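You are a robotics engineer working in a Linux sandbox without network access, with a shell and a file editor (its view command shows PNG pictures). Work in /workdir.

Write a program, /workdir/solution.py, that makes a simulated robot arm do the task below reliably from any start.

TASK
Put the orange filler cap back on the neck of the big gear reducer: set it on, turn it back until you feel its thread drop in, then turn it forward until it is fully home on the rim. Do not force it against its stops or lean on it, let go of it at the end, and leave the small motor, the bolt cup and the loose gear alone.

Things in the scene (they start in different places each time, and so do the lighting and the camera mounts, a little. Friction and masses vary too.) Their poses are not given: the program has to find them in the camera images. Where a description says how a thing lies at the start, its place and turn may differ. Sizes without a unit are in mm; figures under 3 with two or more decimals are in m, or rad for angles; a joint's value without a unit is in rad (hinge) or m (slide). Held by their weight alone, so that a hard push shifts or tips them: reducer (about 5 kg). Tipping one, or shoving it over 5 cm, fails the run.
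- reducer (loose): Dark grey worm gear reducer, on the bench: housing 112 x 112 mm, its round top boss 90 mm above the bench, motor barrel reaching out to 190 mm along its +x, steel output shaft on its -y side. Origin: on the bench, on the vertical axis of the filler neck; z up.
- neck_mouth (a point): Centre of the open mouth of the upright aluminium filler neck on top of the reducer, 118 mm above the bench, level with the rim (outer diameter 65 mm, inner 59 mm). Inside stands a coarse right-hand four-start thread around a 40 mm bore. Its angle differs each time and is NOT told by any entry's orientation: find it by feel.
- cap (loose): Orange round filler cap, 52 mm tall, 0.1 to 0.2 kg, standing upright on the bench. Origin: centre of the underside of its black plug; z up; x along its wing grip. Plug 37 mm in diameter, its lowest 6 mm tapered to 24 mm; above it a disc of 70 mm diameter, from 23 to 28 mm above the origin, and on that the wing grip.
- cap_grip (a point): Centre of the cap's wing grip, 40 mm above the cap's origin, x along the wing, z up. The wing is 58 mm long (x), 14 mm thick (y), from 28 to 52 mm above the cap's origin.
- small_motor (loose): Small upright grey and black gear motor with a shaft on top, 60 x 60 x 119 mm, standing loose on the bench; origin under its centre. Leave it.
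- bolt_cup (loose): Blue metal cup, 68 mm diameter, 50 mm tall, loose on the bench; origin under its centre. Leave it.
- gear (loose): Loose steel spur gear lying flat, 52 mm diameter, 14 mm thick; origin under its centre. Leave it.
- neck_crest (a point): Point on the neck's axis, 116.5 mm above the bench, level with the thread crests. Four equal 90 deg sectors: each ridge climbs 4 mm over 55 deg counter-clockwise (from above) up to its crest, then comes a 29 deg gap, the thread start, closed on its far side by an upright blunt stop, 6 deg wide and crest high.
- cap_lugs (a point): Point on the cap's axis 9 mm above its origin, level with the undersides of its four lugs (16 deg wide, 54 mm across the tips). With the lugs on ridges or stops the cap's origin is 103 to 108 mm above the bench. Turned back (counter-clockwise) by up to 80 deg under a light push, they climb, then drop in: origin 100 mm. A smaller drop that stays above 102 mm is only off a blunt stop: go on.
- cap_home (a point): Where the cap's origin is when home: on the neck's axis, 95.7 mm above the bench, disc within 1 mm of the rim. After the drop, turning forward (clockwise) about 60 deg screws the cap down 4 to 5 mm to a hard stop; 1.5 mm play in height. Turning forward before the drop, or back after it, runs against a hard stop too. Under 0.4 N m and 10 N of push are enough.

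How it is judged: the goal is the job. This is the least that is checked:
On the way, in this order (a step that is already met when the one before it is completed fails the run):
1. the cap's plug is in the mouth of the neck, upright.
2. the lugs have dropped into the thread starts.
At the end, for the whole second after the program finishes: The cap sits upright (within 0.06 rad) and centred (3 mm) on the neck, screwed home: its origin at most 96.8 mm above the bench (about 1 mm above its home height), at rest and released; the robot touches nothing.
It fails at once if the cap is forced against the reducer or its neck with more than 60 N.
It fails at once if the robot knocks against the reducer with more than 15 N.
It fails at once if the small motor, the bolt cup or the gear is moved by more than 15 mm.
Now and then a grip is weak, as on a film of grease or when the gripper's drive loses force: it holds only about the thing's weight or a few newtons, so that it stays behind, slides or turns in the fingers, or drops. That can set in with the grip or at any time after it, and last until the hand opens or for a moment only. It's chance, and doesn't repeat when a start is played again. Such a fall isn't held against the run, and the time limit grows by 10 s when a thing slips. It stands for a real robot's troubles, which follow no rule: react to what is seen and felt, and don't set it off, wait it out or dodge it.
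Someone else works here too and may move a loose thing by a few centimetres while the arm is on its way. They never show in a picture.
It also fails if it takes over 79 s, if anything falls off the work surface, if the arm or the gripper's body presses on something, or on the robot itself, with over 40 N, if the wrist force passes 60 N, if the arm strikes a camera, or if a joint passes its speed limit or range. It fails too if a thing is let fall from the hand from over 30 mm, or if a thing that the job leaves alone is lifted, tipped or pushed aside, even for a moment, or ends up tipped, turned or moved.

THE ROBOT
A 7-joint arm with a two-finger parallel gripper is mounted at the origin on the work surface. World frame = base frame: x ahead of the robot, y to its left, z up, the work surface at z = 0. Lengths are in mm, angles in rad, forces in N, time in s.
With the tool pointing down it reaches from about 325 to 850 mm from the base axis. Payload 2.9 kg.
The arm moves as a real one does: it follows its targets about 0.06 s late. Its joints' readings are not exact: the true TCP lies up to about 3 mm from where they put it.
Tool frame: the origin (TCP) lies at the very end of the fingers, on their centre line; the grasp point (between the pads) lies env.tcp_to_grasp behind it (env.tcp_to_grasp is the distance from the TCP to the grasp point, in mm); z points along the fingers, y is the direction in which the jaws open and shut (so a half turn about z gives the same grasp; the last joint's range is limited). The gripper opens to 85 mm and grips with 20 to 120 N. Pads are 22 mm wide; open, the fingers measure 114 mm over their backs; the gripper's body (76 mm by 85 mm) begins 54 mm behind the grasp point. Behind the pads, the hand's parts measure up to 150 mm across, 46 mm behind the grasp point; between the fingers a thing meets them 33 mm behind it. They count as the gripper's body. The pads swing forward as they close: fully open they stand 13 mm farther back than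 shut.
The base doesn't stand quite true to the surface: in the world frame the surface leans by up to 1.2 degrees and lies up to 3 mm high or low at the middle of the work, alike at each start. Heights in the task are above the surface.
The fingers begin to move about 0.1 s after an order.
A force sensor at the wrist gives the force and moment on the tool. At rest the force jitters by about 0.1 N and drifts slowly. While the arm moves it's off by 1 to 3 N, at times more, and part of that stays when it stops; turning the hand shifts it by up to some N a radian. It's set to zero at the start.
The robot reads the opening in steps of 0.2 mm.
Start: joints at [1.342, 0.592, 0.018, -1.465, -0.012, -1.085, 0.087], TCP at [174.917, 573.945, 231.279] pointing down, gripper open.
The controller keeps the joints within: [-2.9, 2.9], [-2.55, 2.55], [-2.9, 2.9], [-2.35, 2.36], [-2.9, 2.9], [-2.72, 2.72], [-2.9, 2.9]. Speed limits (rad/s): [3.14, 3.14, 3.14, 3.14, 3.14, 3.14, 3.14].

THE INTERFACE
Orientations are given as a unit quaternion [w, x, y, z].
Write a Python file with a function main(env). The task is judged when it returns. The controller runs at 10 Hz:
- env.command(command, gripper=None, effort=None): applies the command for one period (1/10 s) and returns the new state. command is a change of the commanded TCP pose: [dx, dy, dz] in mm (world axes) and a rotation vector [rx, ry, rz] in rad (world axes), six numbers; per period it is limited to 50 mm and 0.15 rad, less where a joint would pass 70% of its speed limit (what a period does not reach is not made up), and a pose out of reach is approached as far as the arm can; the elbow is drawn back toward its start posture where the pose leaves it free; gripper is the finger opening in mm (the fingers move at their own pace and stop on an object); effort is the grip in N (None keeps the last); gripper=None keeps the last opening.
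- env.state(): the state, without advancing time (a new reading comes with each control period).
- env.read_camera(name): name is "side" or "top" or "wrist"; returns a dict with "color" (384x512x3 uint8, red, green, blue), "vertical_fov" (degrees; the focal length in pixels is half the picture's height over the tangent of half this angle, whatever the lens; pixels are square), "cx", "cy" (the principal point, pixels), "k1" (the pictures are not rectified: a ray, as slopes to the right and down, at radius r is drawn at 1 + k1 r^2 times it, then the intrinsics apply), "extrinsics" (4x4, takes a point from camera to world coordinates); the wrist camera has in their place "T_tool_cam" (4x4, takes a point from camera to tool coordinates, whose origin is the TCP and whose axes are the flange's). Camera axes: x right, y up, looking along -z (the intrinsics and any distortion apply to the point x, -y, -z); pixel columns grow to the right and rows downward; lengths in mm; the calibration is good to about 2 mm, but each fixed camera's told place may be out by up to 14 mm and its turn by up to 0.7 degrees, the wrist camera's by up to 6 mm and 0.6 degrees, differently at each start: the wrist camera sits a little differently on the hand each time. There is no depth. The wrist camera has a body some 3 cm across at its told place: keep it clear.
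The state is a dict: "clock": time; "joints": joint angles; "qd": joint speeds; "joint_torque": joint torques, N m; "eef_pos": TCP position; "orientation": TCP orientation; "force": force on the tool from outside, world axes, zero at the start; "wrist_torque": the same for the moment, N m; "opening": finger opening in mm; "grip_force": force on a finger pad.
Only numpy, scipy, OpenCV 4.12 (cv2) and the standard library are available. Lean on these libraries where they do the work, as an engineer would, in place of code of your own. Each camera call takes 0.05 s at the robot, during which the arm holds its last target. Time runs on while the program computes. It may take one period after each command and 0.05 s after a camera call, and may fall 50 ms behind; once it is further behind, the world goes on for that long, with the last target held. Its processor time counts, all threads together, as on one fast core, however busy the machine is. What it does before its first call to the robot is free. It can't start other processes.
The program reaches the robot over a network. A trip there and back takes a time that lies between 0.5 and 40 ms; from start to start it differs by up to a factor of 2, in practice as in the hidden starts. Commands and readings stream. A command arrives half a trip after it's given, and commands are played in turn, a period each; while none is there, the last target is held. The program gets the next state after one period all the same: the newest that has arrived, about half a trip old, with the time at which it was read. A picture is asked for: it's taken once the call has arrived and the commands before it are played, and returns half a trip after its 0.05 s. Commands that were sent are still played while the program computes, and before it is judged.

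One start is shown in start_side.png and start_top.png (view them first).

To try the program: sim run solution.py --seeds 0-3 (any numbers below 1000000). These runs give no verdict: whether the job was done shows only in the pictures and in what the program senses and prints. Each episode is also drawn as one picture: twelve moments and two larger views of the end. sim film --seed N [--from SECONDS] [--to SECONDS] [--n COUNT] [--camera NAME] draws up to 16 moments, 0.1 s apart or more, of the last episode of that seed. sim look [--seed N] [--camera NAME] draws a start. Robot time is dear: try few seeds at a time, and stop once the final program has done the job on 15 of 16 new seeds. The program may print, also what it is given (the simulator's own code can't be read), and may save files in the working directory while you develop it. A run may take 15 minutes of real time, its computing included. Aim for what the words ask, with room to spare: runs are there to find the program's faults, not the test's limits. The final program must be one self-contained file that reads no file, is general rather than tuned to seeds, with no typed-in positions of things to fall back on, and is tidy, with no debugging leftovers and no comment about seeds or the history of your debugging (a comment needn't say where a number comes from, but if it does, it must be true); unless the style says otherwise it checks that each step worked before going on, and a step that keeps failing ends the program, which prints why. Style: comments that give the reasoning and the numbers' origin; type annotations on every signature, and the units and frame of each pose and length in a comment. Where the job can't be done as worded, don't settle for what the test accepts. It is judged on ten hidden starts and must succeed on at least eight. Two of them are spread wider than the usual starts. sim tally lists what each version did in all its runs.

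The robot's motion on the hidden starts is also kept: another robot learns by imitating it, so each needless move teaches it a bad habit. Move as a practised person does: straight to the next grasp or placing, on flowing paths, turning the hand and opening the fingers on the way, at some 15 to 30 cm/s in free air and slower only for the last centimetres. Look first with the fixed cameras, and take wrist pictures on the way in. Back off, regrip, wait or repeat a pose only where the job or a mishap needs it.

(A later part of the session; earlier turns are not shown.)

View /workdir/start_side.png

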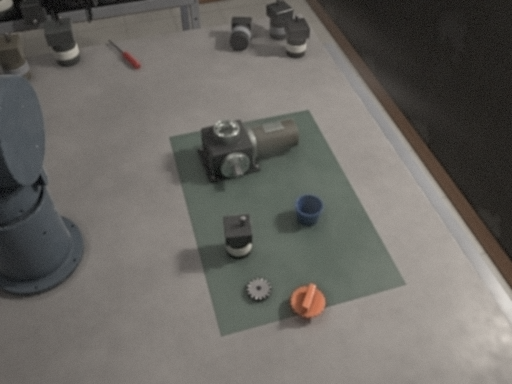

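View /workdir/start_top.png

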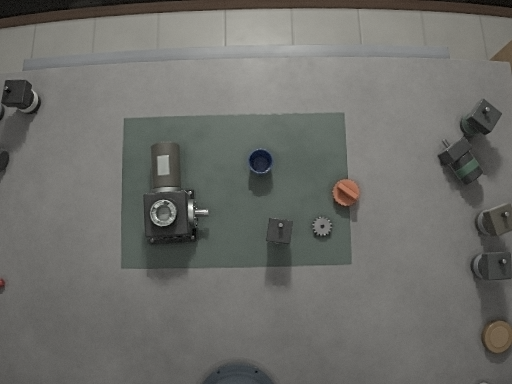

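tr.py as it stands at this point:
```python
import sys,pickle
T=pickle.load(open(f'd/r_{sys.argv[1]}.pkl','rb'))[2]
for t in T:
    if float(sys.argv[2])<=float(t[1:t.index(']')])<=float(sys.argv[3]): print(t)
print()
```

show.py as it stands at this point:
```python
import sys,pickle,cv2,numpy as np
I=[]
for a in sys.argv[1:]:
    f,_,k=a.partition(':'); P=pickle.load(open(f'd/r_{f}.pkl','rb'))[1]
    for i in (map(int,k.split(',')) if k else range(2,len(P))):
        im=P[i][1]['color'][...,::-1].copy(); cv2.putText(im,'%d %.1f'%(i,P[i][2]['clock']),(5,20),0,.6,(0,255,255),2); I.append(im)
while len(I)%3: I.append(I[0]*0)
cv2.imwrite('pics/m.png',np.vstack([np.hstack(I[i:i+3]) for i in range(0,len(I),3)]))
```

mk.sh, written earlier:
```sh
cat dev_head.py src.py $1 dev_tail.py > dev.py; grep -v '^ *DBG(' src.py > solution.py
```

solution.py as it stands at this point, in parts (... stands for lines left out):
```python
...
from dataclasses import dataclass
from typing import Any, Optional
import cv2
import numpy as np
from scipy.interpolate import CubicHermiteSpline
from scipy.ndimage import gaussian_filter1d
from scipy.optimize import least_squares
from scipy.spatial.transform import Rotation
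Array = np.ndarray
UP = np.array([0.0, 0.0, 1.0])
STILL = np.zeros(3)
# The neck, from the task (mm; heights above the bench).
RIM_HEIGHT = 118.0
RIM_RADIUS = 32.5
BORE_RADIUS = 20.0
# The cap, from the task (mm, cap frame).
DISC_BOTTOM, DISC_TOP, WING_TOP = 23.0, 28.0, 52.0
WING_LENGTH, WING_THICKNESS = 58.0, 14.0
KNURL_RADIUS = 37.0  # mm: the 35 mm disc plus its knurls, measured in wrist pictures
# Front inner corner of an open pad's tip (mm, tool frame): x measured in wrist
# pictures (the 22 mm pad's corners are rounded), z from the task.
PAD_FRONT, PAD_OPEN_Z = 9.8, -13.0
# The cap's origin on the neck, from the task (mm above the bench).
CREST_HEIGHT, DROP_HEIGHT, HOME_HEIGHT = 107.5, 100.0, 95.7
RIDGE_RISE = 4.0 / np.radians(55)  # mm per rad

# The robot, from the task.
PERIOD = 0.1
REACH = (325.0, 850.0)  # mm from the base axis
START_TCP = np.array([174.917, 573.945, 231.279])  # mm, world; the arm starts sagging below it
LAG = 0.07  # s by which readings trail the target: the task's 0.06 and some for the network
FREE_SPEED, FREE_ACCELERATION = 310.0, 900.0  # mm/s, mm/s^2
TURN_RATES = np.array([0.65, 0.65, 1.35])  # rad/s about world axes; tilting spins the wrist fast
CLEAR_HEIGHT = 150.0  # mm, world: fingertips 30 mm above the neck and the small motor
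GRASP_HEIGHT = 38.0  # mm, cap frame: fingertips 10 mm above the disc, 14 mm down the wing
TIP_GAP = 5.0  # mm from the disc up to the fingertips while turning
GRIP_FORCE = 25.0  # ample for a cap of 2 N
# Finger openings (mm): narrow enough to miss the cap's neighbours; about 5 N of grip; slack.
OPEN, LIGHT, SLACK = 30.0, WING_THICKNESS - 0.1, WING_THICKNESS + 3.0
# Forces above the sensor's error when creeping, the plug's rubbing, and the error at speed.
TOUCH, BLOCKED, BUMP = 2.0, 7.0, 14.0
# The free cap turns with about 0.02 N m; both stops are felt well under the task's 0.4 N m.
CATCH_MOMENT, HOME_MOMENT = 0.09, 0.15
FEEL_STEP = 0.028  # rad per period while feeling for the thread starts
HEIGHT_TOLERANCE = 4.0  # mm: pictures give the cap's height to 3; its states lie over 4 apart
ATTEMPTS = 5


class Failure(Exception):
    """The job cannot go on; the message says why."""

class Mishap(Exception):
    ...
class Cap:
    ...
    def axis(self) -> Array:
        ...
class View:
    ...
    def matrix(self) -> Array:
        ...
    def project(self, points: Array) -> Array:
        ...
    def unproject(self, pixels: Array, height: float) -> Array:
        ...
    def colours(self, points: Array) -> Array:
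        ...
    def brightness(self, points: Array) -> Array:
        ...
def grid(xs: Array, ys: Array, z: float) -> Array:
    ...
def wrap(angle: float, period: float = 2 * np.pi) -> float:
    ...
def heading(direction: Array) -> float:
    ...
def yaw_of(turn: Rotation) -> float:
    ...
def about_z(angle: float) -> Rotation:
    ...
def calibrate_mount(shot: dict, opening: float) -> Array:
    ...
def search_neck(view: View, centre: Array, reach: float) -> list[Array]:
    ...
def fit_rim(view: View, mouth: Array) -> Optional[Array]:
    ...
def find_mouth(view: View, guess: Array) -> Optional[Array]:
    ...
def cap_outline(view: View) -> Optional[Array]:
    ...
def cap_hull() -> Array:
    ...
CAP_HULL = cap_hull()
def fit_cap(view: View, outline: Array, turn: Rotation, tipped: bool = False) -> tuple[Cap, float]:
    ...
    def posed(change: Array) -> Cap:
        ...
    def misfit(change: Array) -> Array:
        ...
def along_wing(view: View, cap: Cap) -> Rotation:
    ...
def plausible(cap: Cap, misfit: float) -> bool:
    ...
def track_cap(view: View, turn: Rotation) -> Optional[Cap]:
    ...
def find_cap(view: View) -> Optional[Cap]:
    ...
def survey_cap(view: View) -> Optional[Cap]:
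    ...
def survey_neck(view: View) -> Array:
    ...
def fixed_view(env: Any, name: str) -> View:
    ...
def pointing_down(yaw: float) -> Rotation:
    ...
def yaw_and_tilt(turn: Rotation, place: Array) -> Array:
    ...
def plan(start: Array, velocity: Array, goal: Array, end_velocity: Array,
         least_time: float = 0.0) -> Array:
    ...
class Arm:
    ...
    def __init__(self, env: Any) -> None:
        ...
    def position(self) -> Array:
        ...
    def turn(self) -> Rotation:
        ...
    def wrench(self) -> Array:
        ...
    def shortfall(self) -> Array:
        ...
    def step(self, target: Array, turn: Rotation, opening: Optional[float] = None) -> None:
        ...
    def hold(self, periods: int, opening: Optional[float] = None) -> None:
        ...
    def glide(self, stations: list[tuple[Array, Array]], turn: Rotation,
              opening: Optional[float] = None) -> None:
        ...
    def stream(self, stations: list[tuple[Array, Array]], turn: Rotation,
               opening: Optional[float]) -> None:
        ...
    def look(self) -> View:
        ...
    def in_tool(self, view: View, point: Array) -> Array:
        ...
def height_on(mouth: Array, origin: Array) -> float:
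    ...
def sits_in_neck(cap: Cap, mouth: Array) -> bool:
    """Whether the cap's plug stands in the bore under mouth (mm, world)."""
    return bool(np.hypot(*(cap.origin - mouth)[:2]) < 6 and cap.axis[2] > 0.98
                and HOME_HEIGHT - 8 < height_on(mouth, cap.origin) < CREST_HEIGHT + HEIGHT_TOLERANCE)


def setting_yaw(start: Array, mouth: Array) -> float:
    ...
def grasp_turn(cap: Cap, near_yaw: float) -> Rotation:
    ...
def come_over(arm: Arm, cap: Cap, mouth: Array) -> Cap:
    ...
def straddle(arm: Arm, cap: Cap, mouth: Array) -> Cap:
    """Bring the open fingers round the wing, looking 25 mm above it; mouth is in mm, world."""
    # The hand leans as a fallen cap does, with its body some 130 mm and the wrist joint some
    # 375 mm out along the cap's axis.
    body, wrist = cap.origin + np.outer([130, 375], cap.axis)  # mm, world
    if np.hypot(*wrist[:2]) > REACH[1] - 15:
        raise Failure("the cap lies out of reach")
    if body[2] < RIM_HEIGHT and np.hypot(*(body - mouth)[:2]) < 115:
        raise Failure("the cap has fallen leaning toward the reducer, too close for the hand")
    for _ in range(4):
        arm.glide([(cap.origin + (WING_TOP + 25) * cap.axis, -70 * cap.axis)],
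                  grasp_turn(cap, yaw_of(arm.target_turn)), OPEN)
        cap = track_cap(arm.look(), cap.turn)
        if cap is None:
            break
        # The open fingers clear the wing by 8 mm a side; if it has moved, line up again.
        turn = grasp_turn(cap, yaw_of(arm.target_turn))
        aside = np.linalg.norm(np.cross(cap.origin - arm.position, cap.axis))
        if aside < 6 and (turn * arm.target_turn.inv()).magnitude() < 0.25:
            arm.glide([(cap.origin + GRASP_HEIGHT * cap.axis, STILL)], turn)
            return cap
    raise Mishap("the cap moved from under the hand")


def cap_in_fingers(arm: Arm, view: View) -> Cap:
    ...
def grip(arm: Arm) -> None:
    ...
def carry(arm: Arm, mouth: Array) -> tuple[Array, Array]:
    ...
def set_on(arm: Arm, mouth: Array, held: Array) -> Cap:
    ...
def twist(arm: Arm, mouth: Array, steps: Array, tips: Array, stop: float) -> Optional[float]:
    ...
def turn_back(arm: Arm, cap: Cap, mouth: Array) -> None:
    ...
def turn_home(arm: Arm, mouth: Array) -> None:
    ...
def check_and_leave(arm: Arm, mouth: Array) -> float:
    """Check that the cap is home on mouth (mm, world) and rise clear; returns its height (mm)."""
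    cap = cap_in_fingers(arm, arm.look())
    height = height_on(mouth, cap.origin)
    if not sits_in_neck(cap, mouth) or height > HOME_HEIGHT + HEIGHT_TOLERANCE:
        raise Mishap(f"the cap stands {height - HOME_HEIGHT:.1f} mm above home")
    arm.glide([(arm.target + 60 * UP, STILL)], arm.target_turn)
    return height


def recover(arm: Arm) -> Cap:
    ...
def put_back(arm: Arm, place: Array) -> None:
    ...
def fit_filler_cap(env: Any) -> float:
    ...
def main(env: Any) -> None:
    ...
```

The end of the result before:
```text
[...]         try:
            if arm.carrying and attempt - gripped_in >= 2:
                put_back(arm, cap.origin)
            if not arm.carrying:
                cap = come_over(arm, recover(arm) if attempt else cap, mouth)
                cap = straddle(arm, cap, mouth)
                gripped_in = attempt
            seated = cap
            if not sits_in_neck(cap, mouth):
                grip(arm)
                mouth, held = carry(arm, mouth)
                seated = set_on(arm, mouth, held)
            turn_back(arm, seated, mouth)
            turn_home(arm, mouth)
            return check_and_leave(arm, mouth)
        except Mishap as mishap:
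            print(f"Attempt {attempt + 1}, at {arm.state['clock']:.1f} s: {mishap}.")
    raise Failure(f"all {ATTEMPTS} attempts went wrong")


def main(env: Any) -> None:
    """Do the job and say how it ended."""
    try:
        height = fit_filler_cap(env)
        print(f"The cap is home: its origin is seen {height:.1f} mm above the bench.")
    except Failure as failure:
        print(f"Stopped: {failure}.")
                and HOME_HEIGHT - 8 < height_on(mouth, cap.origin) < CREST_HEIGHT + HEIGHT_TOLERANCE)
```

```bash
cd /workdir; python3 tr.py 219344809 7 12.5; python3 - <<'E'
import pickle,numpy as np
np.set_printoptions(precision=1,suppress=True)
for c,g,s in pickle.load(open('d/r_219344809.pkl','rb'))[0]:
    if 8.4<s['clock']<10.2: print('%.1f'%s['clock'],s['eef_pos'],g,'%.1f %.1f'%(s['opening'],s['grip_force']),s['force'])
E
python3 show.py 219344809:3,4,5
```

View /workdir/pics/m.png

```text
[7.82] cap [ 584.81 -204.16    0.14] -0.779 0.142
[8.50] cap [ 583.49 -204.15    0.03] -0.797 0.108
[10.59] cap [ 582.44 -203.2    -3.17] -0.55 0.15
[11.18] cap [ 583.58 -203.18    0.49] -0.552 0.144
[11.76] cap [ 583.71 -202.61    0.88] -0.563 0.125

8.4 [ 579.9 -203.2   80.7] 30.0 30.0 0.0 [-0.3  0.5  0. ]
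8.6 [ 583.1 -203.6   74. ] None 30.0 0.0 [-2.   1.7  0.8]
8.7 [ 588.5 -206.    71.8] None 30.0 0.0 [-0.4  0.5  0.7]
8.8 [ 591.4 -205.9   61.6] None 30.0 0.0 [0.7 0.7 0.6]
8.9 [ 588.1 -205.1   48.6] None 30.0 0.0 [-0.2 -0.2 -0.5]
9.0 [ 583.8 -204.    38.6] None 30.0 0.0 [-0.2  1.5 -0.7]
9.1 [ 582.2 -203.6   35.4] 0.0 30.0 0.0 [-0.8  1.2 -0.2]
9.2 [ 582.1 -204.    34.9] 0.0 21.8 0.0 [-0.6  0.7 -0. ]
9.3 [ 582.3 -204.1   34.5] 0.0 13.3 26.2 [-0.3  1.4 -0.3]
9.4 [ 582.4 -204.1   34.5] None 13.3 26.1 [-0.7  0.7 -1.7]
9.5 [ 583.9 -204.2   38.2] None 13.3 26.1 [-1.3  0.9 -2.3]
9.6 [ 585.  -204.5   49. ] None 13.5 17.8 [-0.5  1.2 -1.4]
9.7 [ 585.5 -204.9   63.9] None 13.5 12.5 [-1.5  1.  -0.9]
9.8 [ 586.  -205.1   80. ] None 4.6 0.0 [-0.3  0.7 -0.4]
9.9 [ 585.8 -205.3   97.4] 30.0 0.0 0.0 [0.2 0.2 0.1]
10.0 [ 581.5 -204.2  114.2] 30.0 8.5 0.0 [-1.   1.3 -0.3]
10.1 [ 578.9 -204.   131.1] 30.0 23.4 0.0 [-0.7  0.5 -0.5]
```

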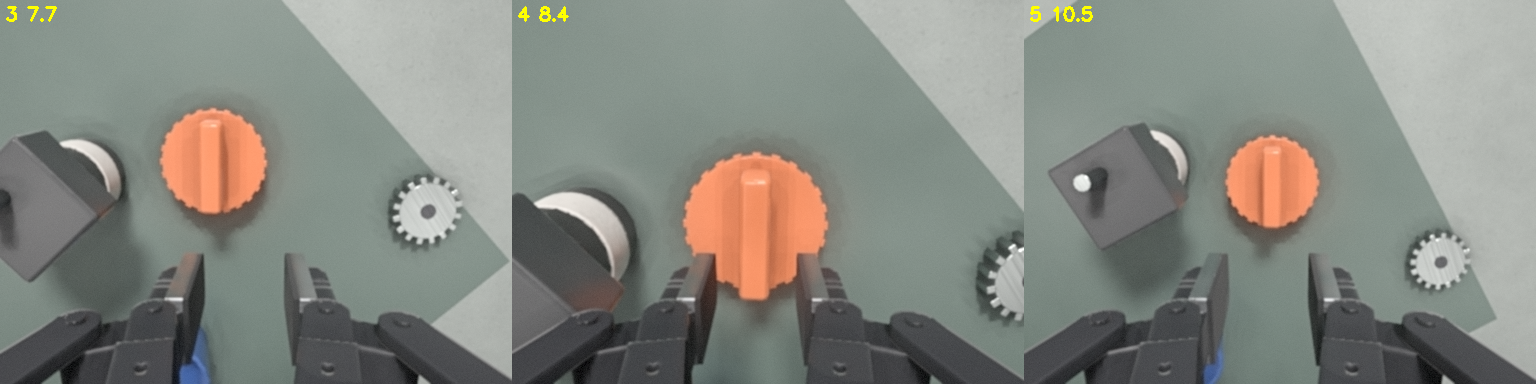

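```bash
cd /workdir; cat > wob.py <<'E'
import pickle,numpy as np,glob,sys
np.set_printoptions(precision=1,suppress=True,linewidth=200)
for f in sorted(glob.glob('d/r_*'))[-int(sys.argv[1]):]:
    L=pickle.load(open(f,'rb'))[0]; P=np.array([s['eef_pos'] for c,g,s in L]); G=np.array([s['grip_force'] for c,g,s in L])
    k=np.nonzero((G>15)&(P[:,2]<60))[0]
    if not len(k): continue
    k=k[0]; Q=P[k-14:k]; e=np.linalg.norm(Q[:,:2]-P[k,:2],axis=1)
    print(f,np.interp([130,110,90,80,70,60,52,45],Q[::-1,2],e[::-1]),'%.1f'%P[k,2])
E
python3 wob.py 30; sim tally | tail -4
```

```text
d/r_216510426.pkl [5.4 4.4 3.6 2.8 3.4 3.3 2.3 1.3] 35.0
d/r_216544378.pkl [12.7  7.7  1.6  0.9  4.3  2.9  1.9  1. ] 31.9
d/r_216983301.pkl [17.  14.5  9.   2.1  6.8  8.6  6.4  4.4] 32.2
d/r_216984803.pkl [4.9 4.  3.5 3.1 2.5 3.2 2.2 1.1] 31.4
d/r_217269087.pkl [17.  14.5  8.9  2.2  6.8  8.6  6.4  4.4] 32.2
d/r_217275032.pkl [11.6  9.5  7.8  7.1  4.4  4.3  4.5  4.7] 33.2
d/r_217302487.pkl [13.4  8.7  4.4  2.3  2.1  2.7  1.8  1. ] 32.8
d/r_217304089.pkl [15.4 10.2  6.1  3.5  4.   5.7  5.8  4.9] 32.3
d/r_217306209.pkl [8.3 8.3 6.8 3.7 4.6 4.9 6.5 7.2] 34.2
d/r_217308118.pkl [20.7 11.9  2.6  1.4  3.4  2.7  1.5  0.5] 34.4
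d/r_217329175.pkl [31.9 19.1  4.6  2.6  3.6  3.1  2.4  2.3] 31.2
d/r_217330719.pkl [11.8  7.3  3.4  2.7  3.3  1.8  0.6  0.4] 38.5
d/r_217511966.pkl [11.4  9.2  7.6  6.9  4.2  4.1  4.5  4.7] 35.9
d/r_217548807.pkl [8.5 8.5 7.  3.9 4.3 4.8 6.7 6.4] 37.5
d/r_217603321.pkl [17.8 10.5  2.9  0.4  3.1  2.2  1.4  0.8] 35.5
d/r_217643841.pkl [20.6 12.8  5.2  2.2  2.5  2.3  1.2  0.5] 33.5
d/r_218043301.pkl [17.8 10.6  2.9  0.4  3.2  2.2  1.4  0.8] 35.6
d/r_218083599.pkl [20.5 12.8  5.1  2.1  2.6  2.3  1.2  0.5] 33.7
d/r_218120480.pkl [47.5 31.4 12.5  5.5  4.7  3.3  2.2  1.5] 37.0
d/r_218961004.pkl [48.4 32.6 14.3  6.7  3.8  3.3  2.3  2. ] 36.4
d/r_219001580.pkl [5.9 4.5 3.3 2.2 3.  2.8 1.7 0.8] 34.4
d/r_219051425.pkl [34.7 24.  12.3  7.   4.8  3.9  3.   2.5] 35.9
d/r_219114840.pkl [6.8 4.2 4.3 4.3 4.3 4.2 3.1 1.8] 35.1
d/r_219136806.pkl [11.8  8.7  5.8  3.8  4.1  3.6  2.2  0.9] 35.4
d/r_219180206.pkl [15.3 11.2  7.2  4.8  4.8  3.7  2.5  1.3] 35.7
d/r_219229223.pkl [11.   7.   2.8  1.   2.   2.9  2.1  1.2] 33.3
d/r_219328469.pkl [9.3 6.7 6.3 6.8 5.  0.7 0.9 1.9] 35.5
d/r_219344809.pkl [14.9 12.3  9.   2.4  7.   8.9  6.8  4.3] 34.5
version 26, dev.py: 1 runs, on seeds 37; peak wrist force 13 N, highest fall 121 mm, largest shift of a thing to be left alone 0 mm
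version 27, dev.py: 1 runs, on seeds 33; peak wrist force 18 N, highest fall 82 mm, largest shift of a thing to be left alone 0 mm
version 28, dev.py: 2 runs, on seeds 16,26; peak wrist force 13 N, highest fall 9 mm, largest shift of a thing to be left alone 0 mm
The program as it stands hasn't run.
```

```bash
cd /workdir; python3 - <<'E'
s=open('src.py').read()
def R(a,b):
    global s
    assert a in s,a; s=s.replace(a,b)
R('''# Finger openings (mm): narrow enough to miss the cap's neighbours; about 5 N of grip; slack.
OPEN, LIGHT, SLACK = 30.0, WING_THICKNESS - 0.1, WING_THICKNESS + 3.0
''','''OPEN = 40.0  # mm: clears the wing by 13 mm a side, twice what the arm wobbles
NARROW = 26.0  # mm: slims the hand beside the cap's neighbours
LIGHT = WING_THICKNESS - 0.1  # mm: pinches with about 4 N
SLACK = WING_THICKNESS + 3.0  # mm: drives the wing but lets it rise and fall
''')
R('''        # The open fingers clear the wing by 8 mm a side; if it has moved, line up again.
''','''        # Small corrections are made on the way down; if the cap has moved, line up again.
''')
R("if aside < 6 and","if aside < 9 and")
R('''            arm.glide([(cap.origin + GRASP_HEIGHT * cap.axis, STILL)], turn)
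''','''            arm.glide([(cap.origin + (WING_TOP - 2) * cap.axis, -75 * cap.axis)], turn)
            arm.glide([(cap.origin + GRASP_HEIGHT * cap.axis, STILL)], turn, NARROW)
''')
R('''    return bool(np.hypot(*(cap.origin - mouth)[:2]) < 6 and cap.axis[2] > 0.98
                and HOME_HEIGHT - 8 < height_on(mouth, cap.origin) <''','''    height = height_on(mouth, cap.origin)
    return bool(np.hypot(*(cap.origin - mouth)[:2]) < 7 and cap.axis[2] > 0.98
                and HOME_HEIGHT - 8 < height <''')
R("# mm: the 35 mm disc plus its knurls","# mm: the disc's 35 plus its knurls")
R("# The cap's origin on the neck, from the task (mm above the bench).","# The cap's origin on the crests, dropped in and home, from the task (mm above the bench).")
open('src.py','w').write(s)
E
sh mk.sh; sim run solution.py --seeds 1000-1007
```

```text
seed 1000: ran (24.87 s)
  peaks (forces smoothed over 0.04 s; joint_speed as a share of its limit): {'wrist_N': 14.06, 'joint_speed': 0.23}; upsets: ['cap was moved 30 mm at 3.6 s']
  printed:
    Attempt 1, at 6.9 s: the cap slipped out of the fingers.
    The cap is home: its origin is seen 94.6 mm above the bench.
seed 1001: ran (19.37 s)
  peaks (forces smoothed over 0.04 s; joint_speed as a share of its limit): {'wrist_N': 9.84, 'joint_speed': 0.3}; upsets: ['cap was moved 31 mm at 2.8 s']
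  printed:
    The cap is home: its origin is seen 97.0 mm above the bench.
seed 1002: ran (18.46 s)
  peaks (forces smoothed over 0.04 s; joint_speed as a share of its limit): {'wrist_N': 7.45, 'joint_speed': 0.34}
  printed:
    The cap is home: its origin is seen 95.7 mm above the bench.
seed 1003: ran (17.06 s)
  peaks (forces smoothed over 0.04 s; joint_speed as a share of its limit): {'wrist_N': 8.41, 'joint_speed': 0.23}; upsets: ['cap was moved 34 mm at 2.7 s']
  printed:
    The cap is home: its origin is seen 96.4 mm above the bench.
seed 1004: ran (18.98 s)
  peaks (forces smoothed over 0.04 s; joint_speed as a share of its limit): {'wrist_N': 10.91, 'joint_speed': 0.22}; upsets: ['cap was moved 32 mm at 3.6 s']
  printed:
    The cap is home: its origin is seen 96.2 mm above the bench.
seed 1005: ran (20.77 s)
  peaks (forces smoothed over 0.04 s; joint_speed as a share of its limit): {'wrist_N': 15.5, 'joint_speed': 0.23}
  printed:
    The cap is home: its origin is seen 94.6 mm above the bench.
seed 1006: ran (17.15 s)
  peaks (forces smoothed over 0.04 s; joint_speed as a share of its limit): {'wrist_N': 8.51, 'joint_speed': 0.33}; upsets: ['cap was moved 27 mm at 3.3 s']
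  printed:
    The cap is home: its origin is seen 95.3 mm above the bench.
seed 1007: ran (18.17 s)
  peaks (forces smoothed over 0.04 s; joint_speed as a share of its limit): {'wrist_N': 10.28, 'joint_speed': 0.28}; upsets: ['cap was moved 19 mm at 3.2 s']
  printed:
    The cap is home: its origin is seen 94.3 mm above the bench.
seed 1000 drawn, picture: /workdir/pics/film_48_1000.png
seed 1001 drawn, picture: /workdir/pics/film_48_1001.png
seed 1002 drawn, picture: /workdir/pics/film_48_1002.png
seed 1003 drawn, picture: /workdir/pics/film_48_1003.png
seed 1004 drawn, picture: /workdir/pics/film_48_1004.png
seed 1005 drawn, picture: /workdir/pics/film_48_1005.png
seed 1006 drawn, picture: /workdir/pics/film_48_1006.png
seed 1007 drawn, picture: /workdir/pics/film_48_1007.png
8 run
```

```bash
cd /workdir; sim run solution.py --seeds 1008-1015 | grep -v drawn; sim tally | tail -3; python3 -c "
import cv2,numpy as np,glob
I=[cv2.resize(cv2.imread(glob.glob(f'pics/film_*_{s}.png')[0])[675:,:],(600,225),interpolation=cv2.INTER_AREA) for s in range(1000,1016)]; I+=[I[0]*0]*2
cv2.imwrite('pics/m.png',np.vstack([np.hstack(I[i:i+3]) for i in range(0,18,3)]))"; grep -n -i 'DBG\|seed\|open(' solution.py; awk 'length>100' solution.py; wc -l solution.py
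```

View /workdir/pics/m.png

View /workdir/pics/film_48_1000.png

```text
seed 1008: ran (21.52 s)
  peaks (forces smoothed over 0.04 s; joint_speed as a share of its limit): {'wrist_N': 7.89, 'joint_speed': 0.26}; upsets: ['cap was moved 19 mm at 3.7 s']
  printed:
    The cap is home: its origin is seen 95.9 mm above the bench.
seed 1009: ran (16.77 s)
  peaks (forces smoothed over 0.04 s; joint_speed as a share of its limit): {'wrist_N': 7.57, 'joint_speed': 0.35}; upsets: ['cap was moved 32 mm at 2.8 s']
  printed:
    The cap is home: its origin is seen 96.7 mm above the bench.
seed 1010: ran (22.12 s)
  peaks (forces smoothed over 0.04 s; joint_speed as a share of its limit): {'wrist_N': 17.39, 'joint_speed': 0.26}
  printed:
    The cap is home: its origin is seen 90.6 mm above the bench.
seed 1011: ran (17.58 s)
  peaks (forces smoothed over 0.04 s; joint_speed as a share of its limit): {'wrist_N': 19.21, 'joint_speed': 0.3}; upsets: ['cap was moved 32 mm at 3.0 s']
  printed:
    The cap is home: its origin is seen 97.0 mm above the bench.
seed 1012: ran (17.87 s)
  peaks (forces smoothed over 0.04 s; joint_speed as a share of its limit): {'wrist_N': 11.25, 'joint_speed': 0.22}
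  printed:
    The cap is home: its origin is seen 95.6 mm above the bench.
seed 1013: ran (17.07 s)
  peaks (forces smoothed over 0.04 s; joint_speed as a share of its limit): {'wrist_N': 13.56, 'joint_speed': 0.24}; upsets: ['cap was moved 30 mm at 3.4 s']
  printed:
    The cap is home: its origin is seen 95.4 mm above the bench.
seed 1014: ran (20.57 s)
  peaks (forces smoothed over 0.04 s; joint_speed as a share of its limit): {'wrist_N': 9.85, 'joint_speed': 0.31}
  printed:
    The cap is home: its origin is seen 94.0 mm above the bench.
seed 1015: ran (18.07 s)
  peaks (forces smoothed over 0.04 s; joint_speed as a share of its limit): {'wrist_N': 6.74, 'joint_speed': 0.29}; upsets: ['cap was moved 29 mm at 3.9 s']
  printed:
    The cap is home: its origin is seen 96.9 mm above the bench.
8 run
version 27, dev.py: 1 runs, on seeds 33; peak wrist force 18 N, highest fall 82 mm, largest shift of a thing to be left alone 0 mm
version 28, dev.py: 2 runs, on seeds 16,26; peak wrist force 13 N, highest fall 9 mm, largest shift of a thing to be left alone 0 mm
version 29, solution.py as it stands: 16 runs, on seeds 1000-1015; peak wrist force 19 N, highest fall 2 mm, largest shift of a thing to be left alone 0 mm
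766 solution.py
```

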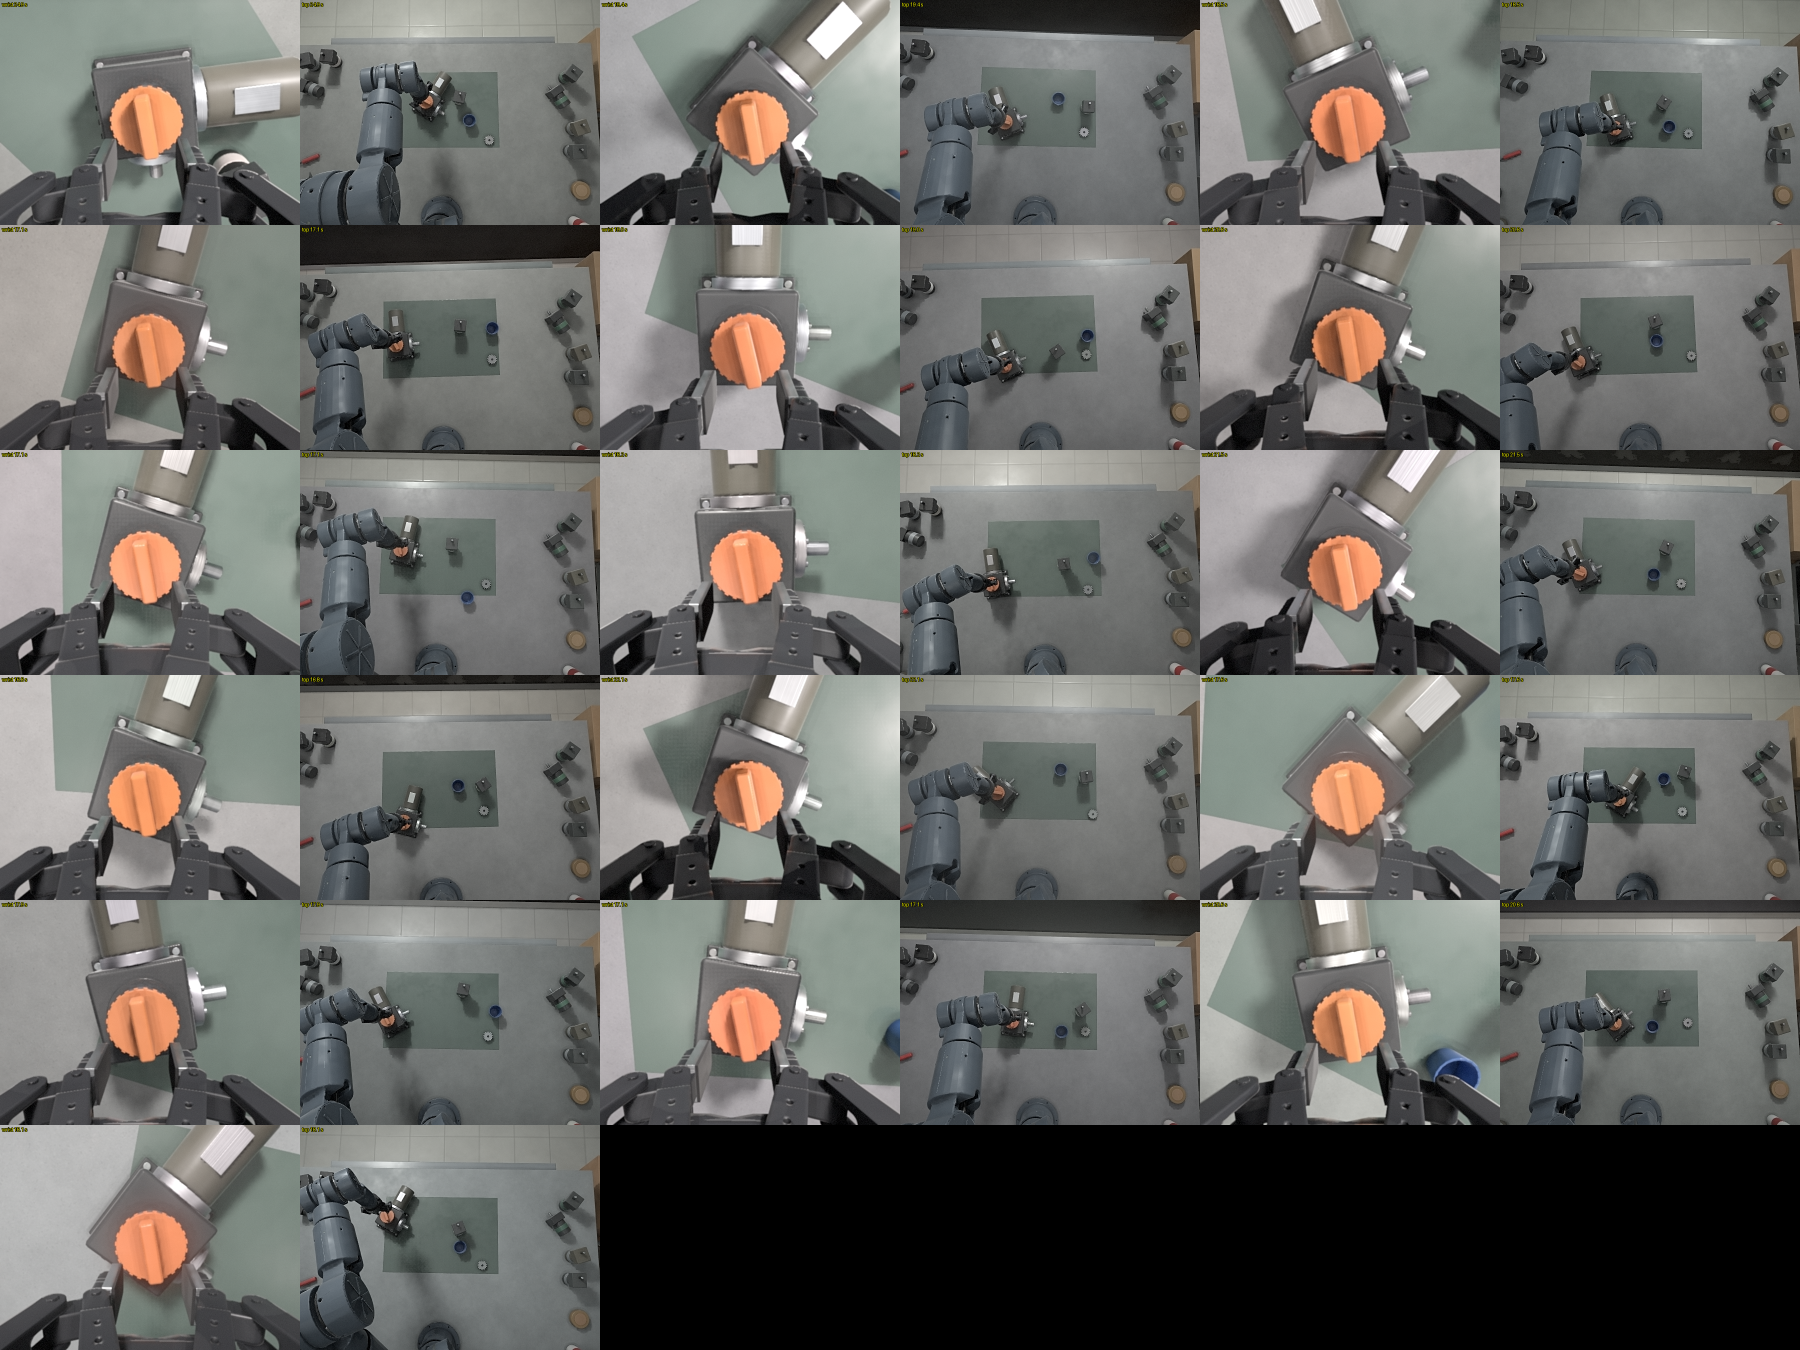

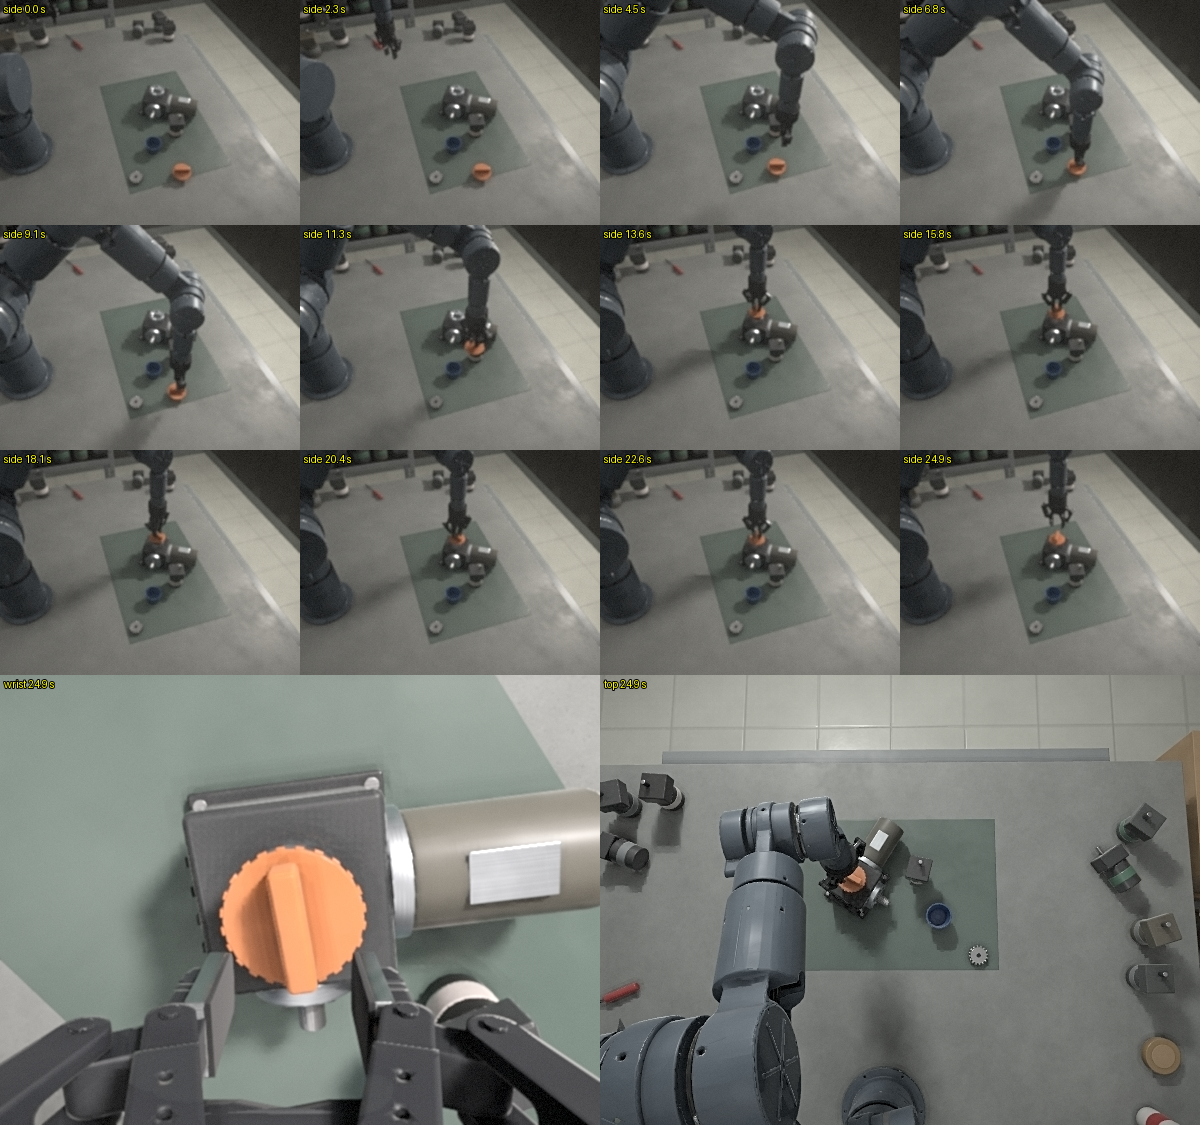

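```bash
cd /workdir; python3 - <<'E'
import ast
a=open('solution.py').read()
b=a.replace("HEIGHT_TOLERANCE = 4.0  # mm: pictures give the cap's height to 3; its states lie over 4 apart","HEIGHT_TOLERANCE = 4.0  # mm: just under the least step between on the ridges, dropped and home")
assert a!=b and ast.dump(ast.parse(a))==ast.dump(ast.parse(b)); open('solution.py','w').write(b); print('same code')
E
mkdir -p dev; mv $(ls *.py | grep -v '^solution.py$') mk.sh d looks dev/; rm -rf __pycache__; ls
```

```text
same code
dev
pics
solution.py
start_side.png
start_top.png
```

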